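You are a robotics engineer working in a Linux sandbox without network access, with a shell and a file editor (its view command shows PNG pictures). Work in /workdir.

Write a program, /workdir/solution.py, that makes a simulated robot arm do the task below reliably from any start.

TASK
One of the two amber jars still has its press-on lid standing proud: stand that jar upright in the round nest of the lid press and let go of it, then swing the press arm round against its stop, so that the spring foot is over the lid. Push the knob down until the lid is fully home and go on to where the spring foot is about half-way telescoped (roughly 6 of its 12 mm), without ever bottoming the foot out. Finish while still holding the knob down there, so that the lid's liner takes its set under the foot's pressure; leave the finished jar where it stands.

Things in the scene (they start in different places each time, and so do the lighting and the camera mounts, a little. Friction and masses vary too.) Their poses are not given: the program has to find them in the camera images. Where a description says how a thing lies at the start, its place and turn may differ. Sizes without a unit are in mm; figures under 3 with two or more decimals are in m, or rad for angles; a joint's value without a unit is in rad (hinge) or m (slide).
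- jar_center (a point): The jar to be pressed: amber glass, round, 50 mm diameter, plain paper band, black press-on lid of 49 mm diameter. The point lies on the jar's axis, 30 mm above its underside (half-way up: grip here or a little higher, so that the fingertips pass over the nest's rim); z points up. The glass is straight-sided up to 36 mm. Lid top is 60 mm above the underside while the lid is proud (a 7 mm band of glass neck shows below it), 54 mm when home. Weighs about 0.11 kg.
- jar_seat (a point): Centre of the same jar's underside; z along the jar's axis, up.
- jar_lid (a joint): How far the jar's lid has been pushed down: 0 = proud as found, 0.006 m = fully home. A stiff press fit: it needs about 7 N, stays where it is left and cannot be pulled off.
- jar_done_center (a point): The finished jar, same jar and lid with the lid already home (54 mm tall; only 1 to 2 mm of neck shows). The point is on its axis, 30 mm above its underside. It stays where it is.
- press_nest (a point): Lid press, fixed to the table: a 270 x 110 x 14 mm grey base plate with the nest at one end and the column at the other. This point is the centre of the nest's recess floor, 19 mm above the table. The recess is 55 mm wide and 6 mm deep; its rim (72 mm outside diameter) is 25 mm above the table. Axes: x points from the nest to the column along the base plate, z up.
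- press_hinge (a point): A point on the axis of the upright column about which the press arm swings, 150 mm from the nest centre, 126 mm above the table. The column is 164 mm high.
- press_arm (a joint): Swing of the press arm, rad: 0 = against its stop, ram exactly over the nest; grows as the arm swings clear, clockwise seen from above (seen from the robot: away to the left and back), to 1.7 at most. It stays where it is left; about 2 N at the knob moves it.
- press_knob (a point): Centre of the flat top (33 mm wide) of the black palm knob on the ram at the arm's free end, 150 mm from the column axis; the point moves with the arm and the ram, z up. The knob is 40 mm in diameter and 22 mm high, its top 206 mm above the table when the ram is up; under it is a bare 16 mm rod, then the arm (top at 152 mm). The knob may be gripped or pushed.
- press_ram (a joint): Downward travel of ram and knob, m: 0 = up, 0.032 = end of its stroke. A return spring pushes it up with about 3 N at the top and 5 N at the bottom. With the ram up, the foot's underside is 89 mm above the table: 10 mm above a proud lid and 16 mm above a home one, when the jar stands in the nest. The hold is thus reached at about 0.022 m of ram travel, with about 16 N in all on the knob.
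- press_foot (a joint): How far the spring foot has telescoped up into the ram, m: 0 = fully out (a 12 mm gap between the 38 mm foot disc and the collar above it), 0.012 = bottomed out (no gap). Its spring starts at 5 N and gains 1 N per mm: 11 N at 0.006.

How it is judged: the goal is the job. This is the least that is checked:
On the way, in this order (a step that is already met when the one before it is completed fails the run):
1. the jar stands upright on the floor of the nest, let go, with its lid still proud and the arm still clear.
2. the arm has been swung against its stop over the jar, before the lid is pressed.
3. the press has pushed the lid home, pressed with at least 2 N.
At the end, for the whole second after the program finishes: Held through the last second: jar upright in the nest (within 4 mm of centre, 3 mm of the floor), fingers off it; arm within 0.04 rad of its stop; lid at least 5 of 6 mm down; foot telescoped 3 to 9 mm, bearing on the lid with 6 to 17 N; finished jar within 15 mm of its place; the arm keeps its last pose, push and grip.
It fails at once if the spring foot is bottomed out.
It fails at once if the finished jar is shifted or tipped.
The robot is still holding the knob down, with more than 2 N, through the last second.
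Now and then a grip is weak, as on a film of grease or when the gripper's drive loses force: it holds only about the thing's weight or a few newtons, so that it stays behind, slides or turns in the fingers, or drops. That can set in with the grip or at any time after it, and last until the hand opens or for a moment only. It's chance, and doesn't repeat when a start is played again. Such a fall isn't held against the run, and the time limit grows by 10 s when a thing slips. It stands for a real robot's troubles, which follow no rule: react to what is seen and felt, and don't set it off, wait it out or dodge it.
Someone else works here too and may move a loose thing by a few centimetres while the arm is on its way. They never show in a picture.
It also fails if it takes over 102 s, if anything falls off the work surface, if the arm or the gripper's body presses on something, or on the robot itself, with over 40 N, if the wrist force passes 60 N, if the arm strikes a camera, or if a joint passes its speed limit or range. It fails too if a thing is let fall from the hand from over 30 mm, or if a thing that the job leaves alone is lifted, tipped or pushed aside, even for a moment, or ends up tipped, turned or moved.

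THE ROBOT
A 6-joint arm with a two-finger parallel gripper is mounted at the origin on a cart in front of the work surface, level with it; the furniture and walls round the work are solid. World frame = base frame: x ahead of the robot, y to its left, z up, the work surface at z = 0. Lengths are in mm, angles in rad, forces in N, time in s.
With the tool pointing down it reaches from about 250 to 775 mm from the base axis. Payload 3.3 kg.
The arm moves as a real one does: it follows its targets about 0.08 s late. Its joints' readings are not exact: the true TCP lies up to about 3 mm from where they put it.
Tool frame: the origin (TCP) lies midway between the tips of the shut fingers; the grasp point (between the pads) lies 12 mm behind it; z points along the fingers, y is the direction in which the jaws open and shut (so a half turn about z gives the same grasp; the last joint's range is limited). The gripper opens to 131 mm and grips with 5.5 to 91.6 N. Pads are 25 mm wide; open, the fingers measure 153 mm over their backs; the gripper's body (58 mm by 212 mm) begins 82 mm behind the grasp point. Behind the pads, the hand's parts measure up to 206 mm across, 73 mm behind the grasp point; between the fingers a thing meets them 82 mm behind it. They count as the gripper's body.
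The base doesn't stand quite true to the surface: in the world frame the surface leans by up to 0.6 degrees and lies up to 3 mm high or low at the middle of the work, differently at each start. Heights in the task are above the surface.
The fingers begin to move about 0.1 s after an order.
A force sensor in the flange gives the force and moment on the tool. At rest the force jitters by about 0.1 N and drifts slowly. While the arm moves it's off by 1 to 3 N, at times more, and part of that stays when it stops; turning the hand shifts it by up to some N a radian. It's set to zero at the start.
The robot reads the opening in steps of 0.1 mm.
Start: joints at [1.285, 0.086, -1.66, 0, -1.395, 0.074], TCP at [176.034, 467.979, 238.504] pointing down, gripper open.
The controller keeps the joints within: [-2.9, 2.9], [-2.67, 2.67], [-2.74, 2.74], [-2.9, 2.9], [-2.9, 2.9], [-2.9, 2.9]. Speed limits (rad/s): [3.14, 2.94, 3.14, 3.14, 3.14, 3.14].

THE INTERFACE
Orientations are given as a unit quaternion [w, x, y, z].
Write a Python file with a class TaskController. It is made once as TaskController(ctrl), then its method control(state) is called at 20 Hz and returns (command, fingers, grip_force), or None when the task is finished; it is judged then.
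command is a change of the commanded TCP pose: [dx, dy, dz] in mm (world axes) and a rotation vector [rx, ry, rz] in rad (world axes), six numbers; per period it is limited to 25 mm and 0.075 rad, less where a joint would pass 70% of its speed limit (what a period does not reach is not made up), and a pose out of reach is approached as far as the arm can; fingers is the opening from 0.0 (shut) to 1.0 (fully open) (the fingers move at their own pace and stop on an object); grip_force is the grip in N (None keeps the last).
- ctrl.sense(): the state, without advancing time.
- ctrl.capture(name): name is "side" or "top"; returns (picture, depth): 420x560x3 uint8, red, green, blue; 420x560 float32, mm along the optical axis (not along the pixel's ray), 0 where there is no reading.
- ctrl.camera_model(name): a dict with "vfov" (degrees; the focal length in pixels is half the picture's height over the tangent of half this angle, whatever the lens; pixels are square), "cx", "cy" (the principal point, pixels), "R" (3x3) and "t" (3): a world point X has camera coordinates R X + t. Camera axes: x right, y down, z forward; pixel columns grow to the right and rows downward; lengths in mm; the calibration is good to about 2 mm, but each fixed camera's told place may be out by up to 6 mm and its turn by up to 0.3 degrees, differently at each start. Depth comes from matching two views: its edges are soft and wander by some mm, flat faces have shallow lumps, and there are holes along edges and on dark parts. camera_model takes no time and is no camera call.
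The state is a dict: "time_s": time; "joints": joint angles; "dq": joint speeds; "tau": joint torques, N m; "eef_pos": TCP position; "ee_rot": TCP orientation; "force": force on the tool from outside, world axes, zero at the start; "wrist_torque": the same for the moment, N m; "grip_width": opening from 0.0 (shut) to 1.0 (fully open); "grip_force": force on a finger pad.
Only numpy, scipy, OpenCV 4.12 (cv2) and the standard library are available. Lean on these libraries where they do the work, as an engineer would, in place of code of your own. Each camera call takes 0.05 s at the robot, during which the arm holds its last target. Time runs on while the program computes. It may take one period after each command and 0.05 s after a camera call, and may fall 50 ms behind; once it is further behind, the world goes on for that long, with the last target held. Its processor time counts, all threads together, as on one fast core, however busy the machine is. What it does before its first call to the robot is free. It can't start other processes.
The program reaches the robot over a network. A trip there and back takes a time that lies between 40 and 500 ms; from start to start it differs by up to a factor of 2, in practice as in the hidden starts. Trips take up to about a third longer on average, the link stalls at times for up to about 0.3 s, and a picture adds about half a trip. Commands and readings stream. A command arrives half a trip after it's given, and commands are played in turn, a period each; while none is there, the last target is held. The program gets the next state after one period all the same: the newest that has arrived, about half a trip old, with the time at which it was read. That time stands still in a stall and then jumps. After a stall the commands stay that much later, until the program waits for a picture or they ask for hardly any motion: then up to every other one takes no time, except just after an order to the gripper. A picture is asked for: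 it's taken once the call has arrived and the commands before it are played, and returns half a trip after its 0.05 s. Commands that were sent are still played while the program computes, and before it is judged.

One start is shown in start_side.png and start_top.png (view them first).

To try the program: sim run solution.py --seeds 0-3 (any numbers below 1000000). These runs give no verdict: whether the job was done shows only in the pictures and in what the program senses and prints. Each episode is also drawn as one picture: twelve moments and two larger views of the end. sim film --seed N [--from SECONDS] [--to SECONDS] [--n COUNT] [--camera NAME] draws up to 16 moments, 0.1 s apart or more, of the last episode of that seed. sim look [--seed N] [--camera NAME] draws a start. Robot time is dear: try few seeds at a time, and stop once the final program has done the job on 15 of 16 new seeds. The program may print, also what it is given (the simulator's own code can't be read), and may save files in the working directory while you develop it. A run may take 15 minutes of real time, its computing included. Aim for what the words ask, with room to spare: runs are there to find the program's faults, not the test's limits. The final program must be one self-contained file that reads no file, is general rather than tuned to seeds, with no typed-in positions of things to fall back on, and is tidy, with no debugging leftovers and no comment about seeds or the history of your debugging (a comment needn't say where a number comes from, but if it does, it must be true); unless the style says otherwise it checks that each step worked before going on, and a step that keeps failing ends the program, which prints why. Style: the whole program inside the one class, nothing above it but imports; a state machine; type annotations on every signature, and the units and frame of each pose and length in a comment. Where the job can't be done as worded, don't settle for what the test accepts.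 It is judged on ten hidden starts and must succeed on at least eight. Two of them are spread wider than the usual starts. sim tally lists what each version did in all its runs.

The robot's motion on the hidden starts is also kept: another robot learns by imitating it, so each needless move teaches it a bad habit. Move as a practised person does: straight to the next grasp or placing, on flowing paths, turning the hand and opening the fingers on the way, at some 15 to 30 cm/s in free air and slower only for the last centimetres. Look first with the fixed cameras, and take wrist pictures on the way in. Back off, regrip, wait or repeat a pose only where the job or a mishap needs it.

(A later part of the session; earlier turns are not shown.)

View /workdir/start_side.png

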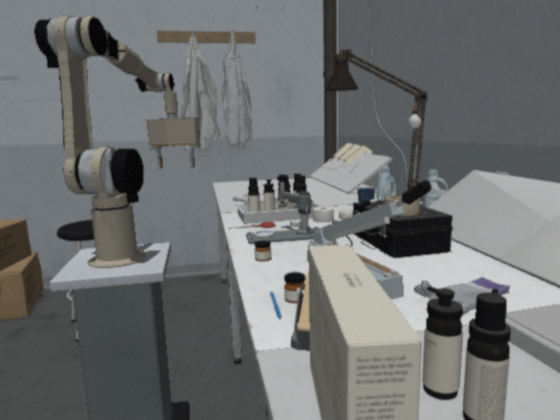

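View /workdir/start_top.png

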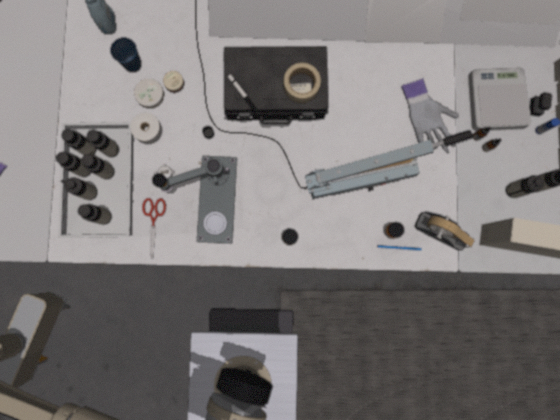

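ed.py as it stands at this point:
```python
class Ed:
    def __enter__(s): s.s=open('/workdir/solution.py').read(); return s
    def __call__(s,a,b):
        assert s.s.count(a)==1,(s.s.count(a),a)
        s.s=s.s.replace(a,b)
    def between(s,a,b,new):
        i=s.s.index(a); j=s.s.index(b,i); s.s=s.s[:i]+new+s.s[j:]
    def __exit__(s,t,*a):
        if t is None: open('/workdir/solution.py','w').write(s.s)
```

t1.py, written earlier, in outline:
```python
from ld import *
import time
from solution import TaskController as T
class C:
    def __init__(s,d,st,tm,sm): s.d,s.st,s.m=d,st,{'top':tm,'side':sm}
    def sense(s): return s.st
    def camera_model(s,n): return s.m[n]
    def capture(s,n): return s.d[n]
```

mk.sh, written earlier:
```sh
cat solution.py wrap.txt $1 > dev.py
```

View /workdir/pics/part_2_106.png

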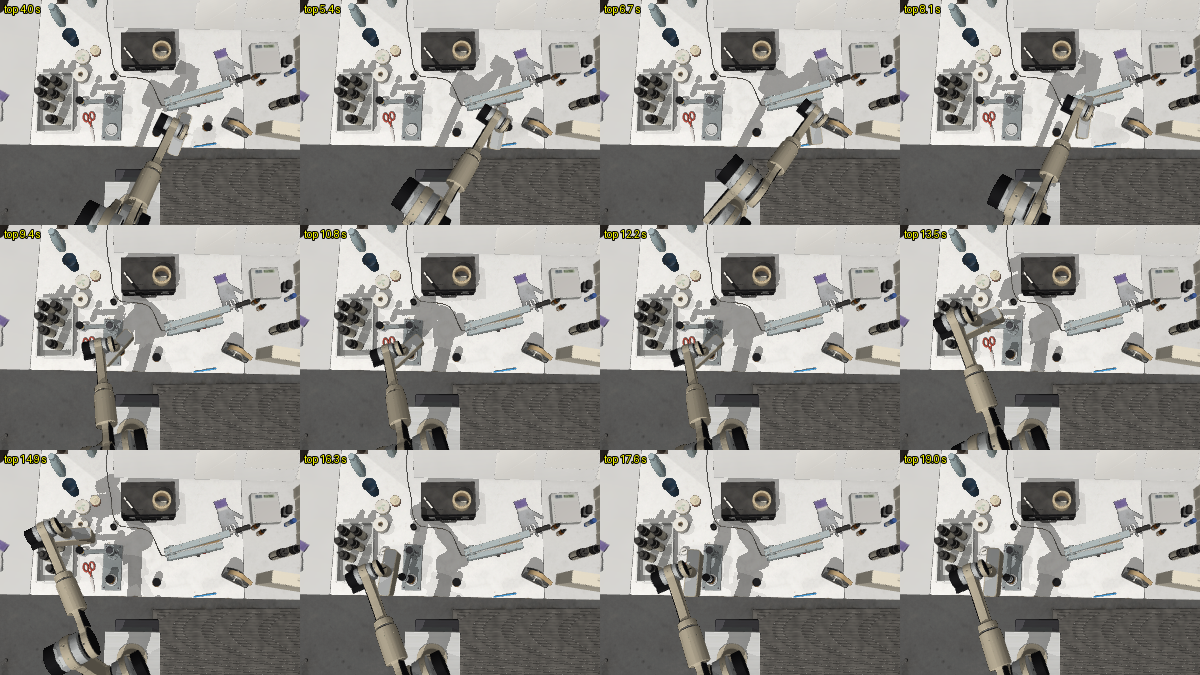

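```bash
cd /workdir; python3 - <<'E'
from ed import Ed
with Ed() as r:
    r("speed: float = SPEED, start_speed: float = 0.0, gentle: float = 0.0)","gentle: float = 0.0)")
    r("50.0, speed))","50.0, self.SPEED))")
    r("start_speed ** 2, end_speed ** 2","0.0, end_speed ** 2")
    r("**pace: float)","gentle: float = 0.0)")
    r("end_speed, **pace)","end_speed, gentle)")
    r("    def _hold(self, periods: int) -> Steps:\n",'    def _hold(self, periods: int) -> Steps:\n        """Keep the commanded pose, so that the readings can catch up."""\n')
E
grep -n -i -e dbg -e seed -e 'open(' solution.py; sim run solution.py --seeds 200-215 | grep -v -e drawn -e printed; sim tally | tail -2
```

```text
seed 200: ran (22.19 s, 0.38 s of it while the program computed)
  peaks (forces smoothed over 0.04 s; joint_speed as a share of its limit): {'wrist_N': 19.28, 'joint_speed': 0.43}
    Done: holding the knob 22.8 mm down with 18.3 N.
seed 201: ran (22.02 s, 0.32 s of it while the program computed)
  peaks (forces smoothed over 0.04 s; joint_speed as a share of its limit): {'wrist_N': 18.09, 'joint_speed': 0.47}
    Done: holding the knob 22.1 mm down with 15.4 N.
seed 202: ran (21.27 s, 0.27 s of it while the program computed)
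  peaks (forces smoothed over 0.04 s; joint_speed as a share of its limit): {'wrist_N': 19.31, 'joint_speed': 0.47}
    Done: holding the knob 21.6 mm down with 14.7 N.
seed 203: ran (22.86 s, 0.22 s of it while the program computed)
  peaks (forces smoothed over 0.04 s; joint_speed as a share of its limit): {'wrist_N': 16.74, 'joint_speed': 0.45}; upsets: ['jar was moved 23 mm at 4.1 s']
    Done: holding the knob 21.9 mm down with 15.9 N.
seed 204: ran (29.28 s, 0.46 s of it while the program computed)
  peaks (forces smoothed over 0.04 s; joint_speed as a share of its limit): {'wrist_N': 17.82, 'joint_speed': 0.44}
    Trying again: the jar does not stand in the nest.
    Trying again: the jar was not seen standing upright.
    Done: holding the knob 22.0 mm down with 16.2 N.
seed 205: ran (23.0 s, 0.33 s of it while the program computed)
  peaks (forces smoothed over 0.04 s; joint_speed as a share of its limit): {'wrist_N': 20.96, 'joint_speed': 0.44}; upsets: ['jar was moved 21 mm at 3.9 s']
    Done: holding the knob 22.0 mm down with 16.0 N.
seed 206: ran (22.99 s, 0.38 s of it while the program computed)
  peaks (forces smoothed over 0.04 s; joint_speed as a share of its limit): {'wrist_N': 20.28, 'joint_speed': 0.44}; upsets: ['jar was moved 22 mm at 2.8 s']
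    Done: holding the knob 21.7 mm down with 16.2 N.
seed 207: ran (21.69 s, 0.47 s of it while the program computed)
  peaks (forces smoothed over 0.04 s; joint_speed as a share of its limit): {'wrist_N': 18.83, 'joint_speed': 0.5}; upsets: ['jar was moved 16 mm at 3.4 s']
    Done: holding the knob 22.6 mm down with 17.4 N.
seed 208: ran (22.12 s, 0.2 s of it while the program computed)
  peaks (forces smoothed over 0.04 s; joint_speed as a share of its limit): {'wrist_N': 21.63, 'joint_speed': 0.48}
    Done: holding the knob 22.0 mm down with 16.3 N.
seed 209: ran (20.53 s, 0.37 s of it while the program computed)
  peaks (forces smoothed over 0.04 s; joint_speed as a share of its limit): {'wrist_N': 18.54, 'joint_speed': 0.44}
    Done: holding the knob 22.6 mm down with 17.2 N.
seed 210: ran (21.31 s, 0.32 s of it while the program computed)
  peaks (forces smoothed over 0.04 s; joint_speed as a share of its limit): {'wrist_N': 18.54, 'joint_speed': 0.46}; upsets: ['jar was moved 23 mm at 3.7 s']
    Done: holding the knob 22.7 mm down with 17.7 N.
seed 211: ran (20.52 s, 0.39 s of it while the program computed)
  peaks (forces smoothed over 0.04 s; joint_speed as a share of its limit): {'wrist_N': 18.57, 'joint_speed': 0.48}; upsets: ['jar was moved 22 mm at 3.1 s']
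    Done: holding the knob 21.9 mm down with 16.3 N.
seed 212: ran (19.52 s, 0.28 s of it while the program computed)
  peaks (forces smoothed over 0.04 s; joint_speed as a share of its limit): {'wrist_N': 21.18, 'joint_speed': 0.47}
    Done: holding the knob 22.9 mm down with 17.1 N.
seed 213: ran (22.38 s, 0.36 s of it while the program computed)
  peaks (forces smoothed over 0.04 s; joint_speed as a share of its limit): {'wrist_N': 20.72, 'joint_speed': 0.46}
    Done: holding the knob 22.0 mm down with 16.2 N.
seed 214: ran (21.05 s, 0.52 s of it while the program computed)
  peaks (forces smoothed over 0.04 s; joint_speed as a share of its limit): {'wrist_N': 19.95, 'joint_speed': 0.49}; upsets: ['jar was moved 24 mm at 2.9 s']
    Done: holding the knob 22.2 mm down with 16.6 N.
seed 215: ran (19.77 s, 0.29 s of it while the program computed)
  peaks (forces smoothed over 0.04 s; joint_speed as a share of its limit): {'wrist_N': 20.9, 'joint_speed': 0.49}; upsets: ['jar was moved 25 mm at 2.5 s']
    Done: holding the knob 21.7 mm down with 15.1 N.
16 run
version 13, solution.py: 8 runs, on seeds 100-107; peak wrist force 21 N, highest fall 0 mm, largest shift of a thing to be left alone 0 mm
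version 14, solution.py as it stands: 16 runs, on seeds 200-215; peak wrist force 22 N, highest fall 0 mm, largest shift of a thing to be left alone 0 mm
```

```bash
cd /workdir; sh mk.sh; sim run dev.py --seeds 204 | tee o.txt; tag=$(grep -o 'tag [0-9]*' o.txt | cut -d' ' -f2); cat > t12.py <<'E'
from t1 import *
import sys
d=pickle.load(open('data/r_%s.pkl'%sys.argv[1],'rb')); sh=d['shots']
t=T(C({'top':sh[0][1],'side':sh[1][1]},sh[0][2],d['cams']['top'],d['cams']['side']))
try: next(t.steps)
except StopIteration: pass
row=[]
for s in sh[3:]:
    pic,dep=s[1]; cl=t._scene_cloud(dep); g=pic.mean(2,dtype=np.float32); px=t._pixel_size()
    con=1-t._mean_within(g,0,21/px)/t._mean_within(g,29/px,38/px); u,v=proj([*t.nest,79],d['cams']['top']).astype(int)
    top=t._sample(cl[...,2],t.nest+np.concatenate([r*t._ring(4+2*r) for r in range(2,17,2)]),79)
    print(t._find_lids(pic,cl),t._fit_circle(g,t.nest,77,23.7,30,1),con[v-2:v+3,u-2:u+3].max(),np.isfinite(top).sum(),np.nanstd(top))
    c=cv2.applyColorMap(np.nan_to_num(np.clip(cl[...,2]*2,0,255)).astype(np.uint8),cv2.COLORMAP_TURBO); c[dep==0]=255
    row.append(np.vstack([cv2.resize(a[v-35:v+35,u-35:u+35],None,fx=6,fy=6,interpolation=0) for a in(pic[...,::-1],c)]))
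cv2.imwrite('pics/o.png',np.hstack(row))
E
python3 t12.py $tag
```

View /workdir/pics/o.png

```text
seed 204: ran (22.9 s, 0.38 s of it while the program computed)
  peaks (forces smoothed over 0.04 s; joint_speed as a share of its limit): {'wrist_N': 18.34, 'joint_speed': 0.44}
  printed:
       lookout rel [-23. 116.  86.]
    0.0 _approach shift [0.  0.  1.5] jar [ 398.8 -329.1    0. ] w 131.0
       track True [0.2 0.1 0. ]
    4.1 _grasp shift [-6.8  3.3  2.3] jar [ 398.9 -329.1    0. ] w 80.0
       route [ 398.9 -329.1   70.     1.5  547.8 -174.5   70.     1.2  482.6  148.8   70.     0.7]
    6.5 _carry shift [-6.8  3.3  2.3] jar [ 398.9 -329.1    0. ] w 49.3
    9.5 _place shift [-6.8  3.3  2.3] jar [ 398.9 -329.1    0. ] w 49.3
       touch [ 0.  0. -1.] above floor -0.9
       support [7.1 7.6]
    12.0 _reach_knob shift [-6.8  3.3  2.3] jar [482.6 148.8  19. ] w 63.2
       track True [3.1 3.1 0. ]
    14.2 _swing_arm shift [-6.8  3.3  2.3] jar [485.7 151.9  19. ] w 0.5
       stop beyond expected 1.9
    17.9 _press shift [-6.8  3.3  2.3] jar [485.7 151.9  19. ] w 0.5
       knob above expected 0.6
    Done: holding the knob 22.7 mm down with 17.2 N.
    21.4 end shift [-6.8  3.3  2.3] jar [485.7 151.9  19. ] w 0.5
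    tag 76800 nest [482.6 148.8] done [ 445.9 -156.6] swing 1.13
seed 204 drawn, picture: /workdir/pics/film_53_204.png
1 run
[array([ 445.9, -156.6,   50.2]), array([485.7, 151.9,  76.6])] (array([485.8, 152. ]), 0.975609756097561) 0.7102386 176 2.1311316
```

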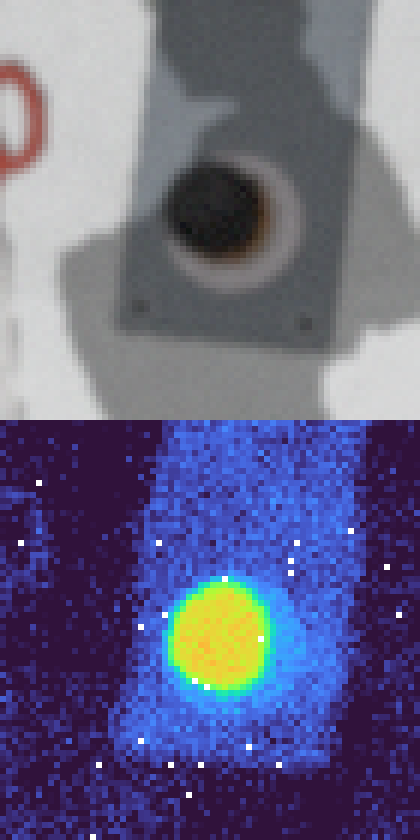

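```bash
cd /workdir; cat > f_wall.txt <<'E'
    def _release(s):
        c=s.pose.copy(); z=s.state['eef_pos'][2]; c[2]=z+2.0; s.track=[]
        yield from s._travel([c+[0,0,2,0]]); yield from s._hold(10); yield from s._travel([c-[0,0,1.2,0]]); yield from s._hold(10); c=s.pose.copy()
        print('centre',c,s.state['eef_pos'],z); y=c[3]
        for a in (y,y+np.pi,y+np.pi/2,y-np.pi/2):
            d=np.array([np.cos(a),np.sin(a),0]); r=yield from Base._feel(s,d,9,3,2.0)
            print('wall',d*10,None if r is None else '%.1f'%((r-c[:3])@d),s.state['eef_pos'][2]-z)
            if a==y: r0=r
            if a==y+np.pi and r is not None and r0 is not None: c[:2]+=d[:2]*(((r+r0)/2-c[:3])@d)
            if a==y+np.pi/2: r0=r
            if a==y-np.pi/2 and r is not None and r0 is not None: c[:2]+=d[:2]*(((r+r0)/2-c[:3])@d)
            yield from s._travel([c.copy()]); yield from s._hold(10)
        print('true centre',c,s.state['eef_pos'])
        yield from s._lower(5); yield from s._hold(5)
        yield from super()._release()
    def _swing_arm(s):
        yield s.pose
        return None
E
sh mk.sh f_wall.txt; sim run dev.py --seeds 204,11 | grep -v -e route -e lookout
```

```text
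seed 204: ran (33.44 s, 0.66 s of it while the program computed)
  peaks (forces smoothed over 0.04 s; joint_speed as a share of its limit): {'wrist_N': 18.39, 'joint_speed': 0.34}
  printed:
    0.0 _approach shift [0.  0.  1.5] jar [ 398.8 -329.1    0. ] w 131.0
       track True [0.2 0.1 0. ]
    4.1 _grasp shift [-6.7  3.3  2.4] jar [ 398.9 -329.1    0. ] w 80.0
    6.5 _carry shift [-6.7  3.3  2.4] jar [ 398.9 -329.1    0. ] w 49.3
    9.5 _place shift [-6.7  3.3  2.4] jar [ 398.9 -329.1    0. ] w 49.3
       touch [ 0.  0. -1.] above floor -0.9
       support [4.7 9.1]
    centre [475.9 152.1  40.4   0.7] [476.5 152.4  42.1] 39.64308586571468
    wall [7.8 6.2 0. ] 2.0 1.1554739753491035
    wall [-7.8 -6.2  0. ] None 0.9149292630853765
    wall [-6.2  7.8  0. ] 3.2 1.4032288824172667
    wall [ 6.2 -7.8  0. ] 3.6 1.2870874886272574
    true centre [476.1 151.9  40.4   0.7] [475.9 151.5  39.9]
       touch [ 0.  0. -1.] above floor -1.9
    22.4 _reach_knob shift [-6.7  3.3  2.4] jar [482.6 148.8  19. ] w 57.3
       track True [3.6 3.1 0. ]
    Trying again: the jar does not stand in the nest.
    26.8 _approach shift [-6.7  3.3  2.4] jar [486.2 151.9  19. ] w 0.5
       track False [0. 0. 0.]
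    Trying again: the jar was not seen standing upright.
       track True [-0.6 -0.9  0. ]
    29.3 _reach_knob shift [-6.1  0.8  3.3] jar [485.6 151.   19. ] w 80.0
    31.9 _swing_arm shift [-6.1  0.8  3.3] jar [485.6 151.   19. ] w 0.5
    31.9 end shift [-6.1  0.8  3.3] jar [485.6 151.   19. ] w 0.5
    tag 76800 nest [482.6 148.8] done [ 445.7 -156.6] swing 1.13
seed 11: ran (24.03 s, 0.28 s of it while the program computed)
  peaks (forces smoothed over 0.04 s; joint_speed as a share of its limit): {'wrist_N': 19.7, 'joint_speed': 0.32}
  printed:
    0.0 _approach shift [0.  0.  1.3] jar [486.5 -71.4   0. ] w 131.0
       track True [0.4 0.8 0. ]
    3.4 _grasp shift [ 5.  -1.6 -2.6] jar [486.9 -70.6   0. ] w 80.0
    5.6 _carry shift [ 5.  -1.6 -2.6] jar [486.9 -70.6   0. ] w 49.5
    7.2 _place shift [ 5.  -1.6 -2.6] jar [486.9 -70.6   0. ] w 49.5
       touch [ 0.  0. -1.] above floor -0.5
       support [6.3 0.6]
    centre [472.5  72.8  35.3   0.6] [472.8  73.   36.5] 34.46575122728708
    wall [8.3 5.6 0. ] 2.1 1.116576315295255
    wall [-8.3 -5.6  0. ] 4.7 1.4899071911274362
    wall [-5.6  8.3  0. ] 3.5 1.087342482062624
    wall [ 5.6 -8.3  0. ] 3.1 1.254669535269258
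    true centre [471.4  72.2  35.3   0.6] [471.2  71.7  35.1]
       touch [ 0.  0. -1.] above floor -1.0
    20.2 _reach_knob shift [ 5.  -1.6 -2.6] jar [467.5  74.5  19. ] w 64.4
       track True [-1.4 -1.7  0. ]
    22.3 _swing_arm shift [ 5.  -1.6 -2.6] jar [466.1  72.8  19. ] w 0.5
    22.6 end shift [ 5.  -1.6 -2.6] jar [466.1  72.8  19. ] w 0.5
    tag 71732 nest [467.5  74.5] done [ 441.5 -363.5] swing 1.16
seed 11 drawn, picture: /workdir/pics/film_55_11.png
seed 204 drawn, picture: /workdir/pics/film_55_204.png
2 run
```

```bash
cd /workdir; python3 - <<'E'
from ed import Ed
with Ed() as r:
    r("self.jar[:2] - self.nest) < 4.5","self.jar[:2] - self.nest) < self.SEATED_WITHIN")
    r("    ARM_LENGTH =","    SEATED_WITHIN = 7.0  # the jar's play in the recess, plus the error of a lid seen in shade\n    ARM_LENGTH =")
    r("""        sight = self.jar[:2] + (eye[:2] - self.jar[:2]) * 350.0 / eye[2]  # at the wrist's height
""","""        # The line of sight passes the hand's body 110 mm, and the wrist 350 mm, above the lid.
        sight = max((self.jar[:2] + (eye[:2] - self.jar[:2]) * rise / eye[2] for rise in (110.0, 350.0)),
                    key=lambda point: point[1])
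""")
E
sim run solution.py --seeds 204 | grep -v -e drawn -e printed; sim run solution.py --seeds 300-315 | grep -v -e drawn -e printed; sim tally | tail -1
```

```text
seed 204: ran (22.76 s, 0.24 s of it while the program computed)
  peaks (forces smoothed over 0.04 s; joint_speed as a share of its limit): {'wrist_N': 18.95, 'joint_speed': 0.44}
    Done: holding the knob 22.7 mm down with 17.8 N.
1 run
seed 300: ran (20.04 s, 0.32 s of it while the program computed)
  peaks (forces smoothed over 0.04 s; joint_speed as a share of its limit): {'wrist_N': 17.9, 'joint_speed': 0.46}; upsets: ['jar was moved 15 mm at 2.8 s']
    Done: holding the knob 22.0 mm down with 16.0 N.
seed 301: ran (20.48 s, 0.37 s of it while the program computed)
  peaks (forces smoothed over 0.04 s; joint_speed as a share of its limit): {'wrist_N': 17.84, 'joint_speed': 0.51}; upsets: ['jar was moved 23 mm at 3.1 s']
    Done: holding the knob 21.8 mm down with 17.0 N.
seed 302: ran (21.71 s, 0.38 s of it while the program computed)
  peaks (forces smoothed over 0.04 s; joint_speed as a share of its limit): {'wrist_N': 18.39, 'joint_speed': 0.46}; upsets: ['jar was moved 35 mm at 3.5 s']
    Done: holding the knob 22.0 mm down with 16.5 N.
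seed 303: ran (21.06 s, 0.58 s of it while the program computed)
  peaks (forces smoothed over 0.04 s; joint_speed as a share of its limit): {'wrist_N': 19.3, 'joint_speed': 0.46}
    Done: holding the knob 22.5 mm down with 16.8 N.
seed 304: ran (22.32 s, 0.32 s of it while the program computed)
  peaks (forces smoothed over 0.04 s; joint_speed as a share of its limit): {'wrist_N': 19.05, 'joint_speed': 0.48}
    Done: holding the knob 21.7 mm down with 15.5 N.
seed 305: ran (21.4 s, 0.37 s of it while the program computed)
  peaks (forces smoothed over 0.04 s; joint_speed as a share of its limit): {'wrist_N': 17.44, 'joint_speed': 0.45}; upsets: ['jar was moved 32 mm at 2.7 s']
    Done: holding the knob 22.2 mm down with 15.7 N.
seed 306: ran (22.27 s, 0.33 s of it while the program computed)
  peaks (forces smoothed over 0.04 s; joint_speed as a share of its limit): {'wrist_N': 18.12, 'joint_speed': 0.46}; upsets: ['jar was moved 31 mm at 3.0 s']
    Done: holding the knob 22.9 mm down with 16.1 N.
seed 307: ran (22.05 s, 0.23 s of it while the program computed)
  peaks (forces smoothed over 0.04 s; joint_speed as a share of its limit): {'wrist_N': 21.02, 'joint_speed': 0.46}
    Done: holding the knob 22.0 mm down with 15.6 N.
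seed 308: ran (22.28 s, 0.48 s of it while the program computed)
  peaks (forces smoothed over 0.04 s; joint_speed as a share of its limit): {'wrist_N': 20.23, 'joint_speed': 0.49}; upsets: ['jar was moved 21 mm at 3.4 s']
    Done: holding the knob 21.8 mm down with 15.9 N.
seed 309: ran (21.44 s, 0.45 s of it while the program computed)
  peaks (forces smoothed over 0.04 s; joint_speed as a share of its limit): {'wrist_N': 20.2, 'joint_speed': 0.46}
    Done: holding the knob 22.0 mm down with 15.9 N.
seed 310: ran (19.09 s, 0.44 s of it while the program computed)
  peaks (forces smoothed over 0.04 s; joint_speed as a share of its limit): {'wrist_N': 18.66, 'joint_speed': 0.49}
    Done: holding the knob 21.7 mm down with 16.2 N.
seed 311: ran (19.22 s, 0.29 s of it while the program computed)
  peaks (forces smoothed over 0.04 s; joint_speed as a share of its limit): {'wrist_N': 19.52, 'joint_speed': 0.53}
    Done: holding the knob 21.8 mm down with 15.5 N.
seed 312: ran (21.51 s, 0.38 s of it while the program computed)
  peaks (forces smoothed over 0.04 s; joint_speed as a share of its limit): {'wrist_N': 18.38, 'joint_speed': 0.43}; upsets: ['jar was moved 31 mm at 3.6 s']
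    Done: holding the knob 21.6 mm down with 15.2 N.
seed 313: ran (20.26 s, 0.29 s of it while the program computed)
  peaks (forces smoothed over 0.04 s; joint_speed as a share of its limit): {'wrist_N': 19.95, 'joint_speed': 0.45}; upsets: ['jar was moved 16 mm at 2.4 s']
    Done: holding the knob 21.8 mm down with 15.2 N.
seed 314: ran (20.69 s, 0.42 s of it while the program computed)
  peaks (forces smoothed over 0.04 s; joint_speed as a share of its limit): {'wrist_N': 21.1, 'joint_speed': 0.45}; upsets: ['jar was moved 18 mm at 3.0 s']
    Done: holding the knob 21.6 mm down with 16.1 N.
seed 315: ran (20.78 s, 0.38 s of it while the program computed)
  peaks (forces smoothed over 0.04 s; joint_speed as a share of its limit): {'wrist_N': 21.17, 'joint_speed': 0.47}
    Done: holding the knob 22.3 mm down with 16.6 N.
16 run
version 17, solution.py as it stands: 17 runs, on seeds 204,300-315; peak wrist force 21 N, highest fall 0 mm, largest shift of a thing to be left alone 0 mm
```

```bash
cd /workdir; python3 - <<'E'
import glob,cv2,numpy as np
t=[]
for s in range(300,316):
    im=cv2.imread(glob.glob('pics/film_*_%d.png'%s)[0])[675:,600:]
    t.append(cv2.resize(im[170:340,220:370],None,fx=2.6,fy=2.6,interpolation=cv2.INTER_CUBIC))
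cv2.imwrite('pics/o.png',np.vstack([np.hstack(t[i:i+4]) for i in range(0,16,4)]))
E
head -9 solution.py; grep -c '' solution.py
```

View /workdir/pics/o.png

```text
from collections import deque
from typing import Any, Callable, Generator, Optional

import cv2
import numpy as np
from scipy import ndimage, optimize, special
from scipy.spatial.transform import Rotation


818
```

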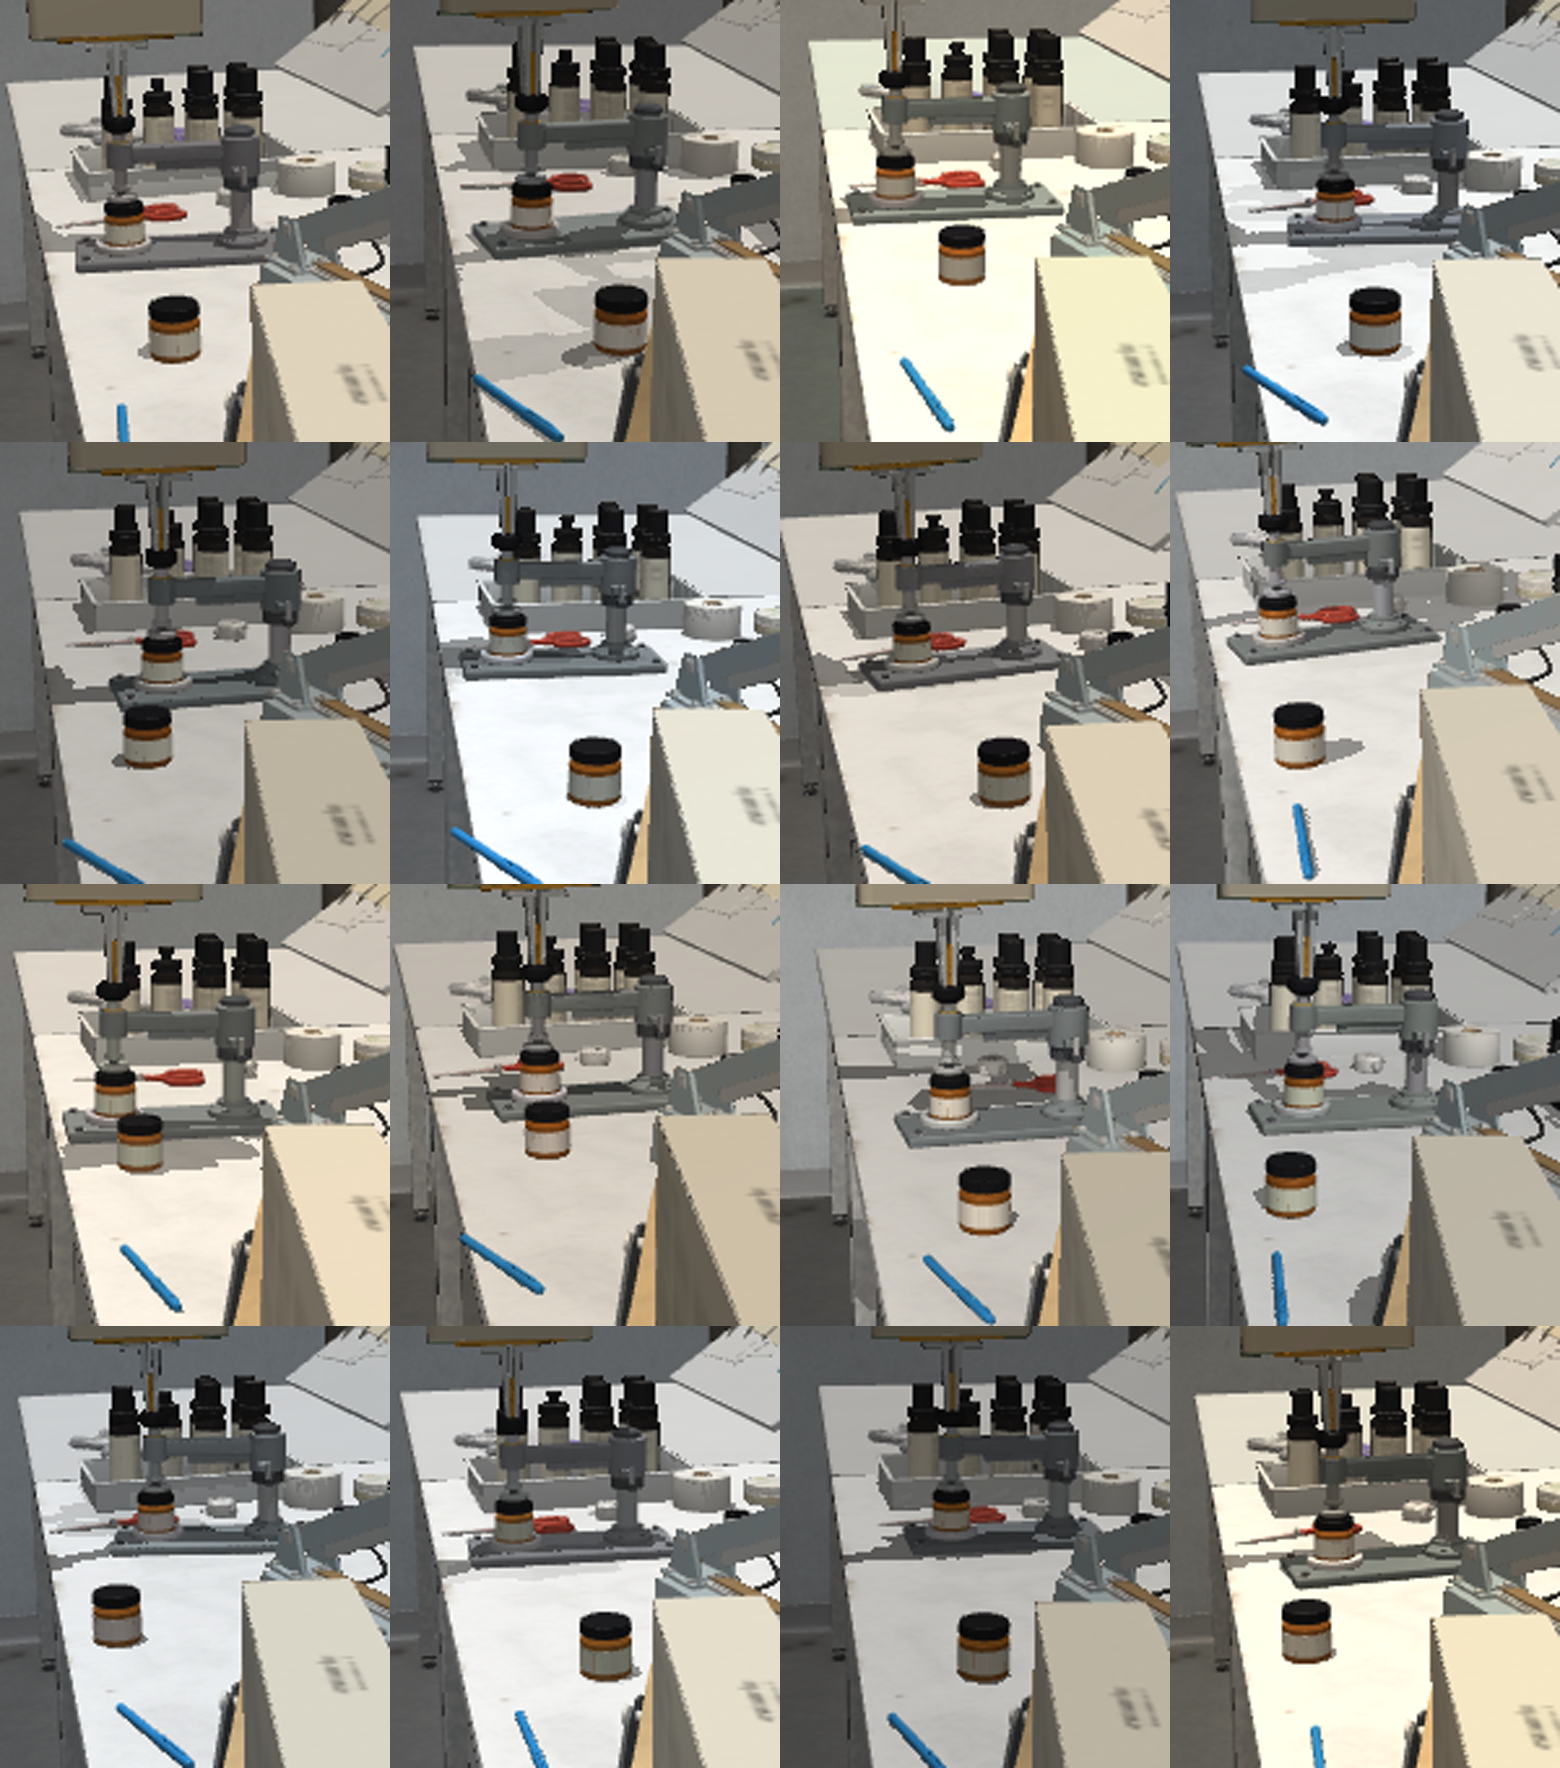

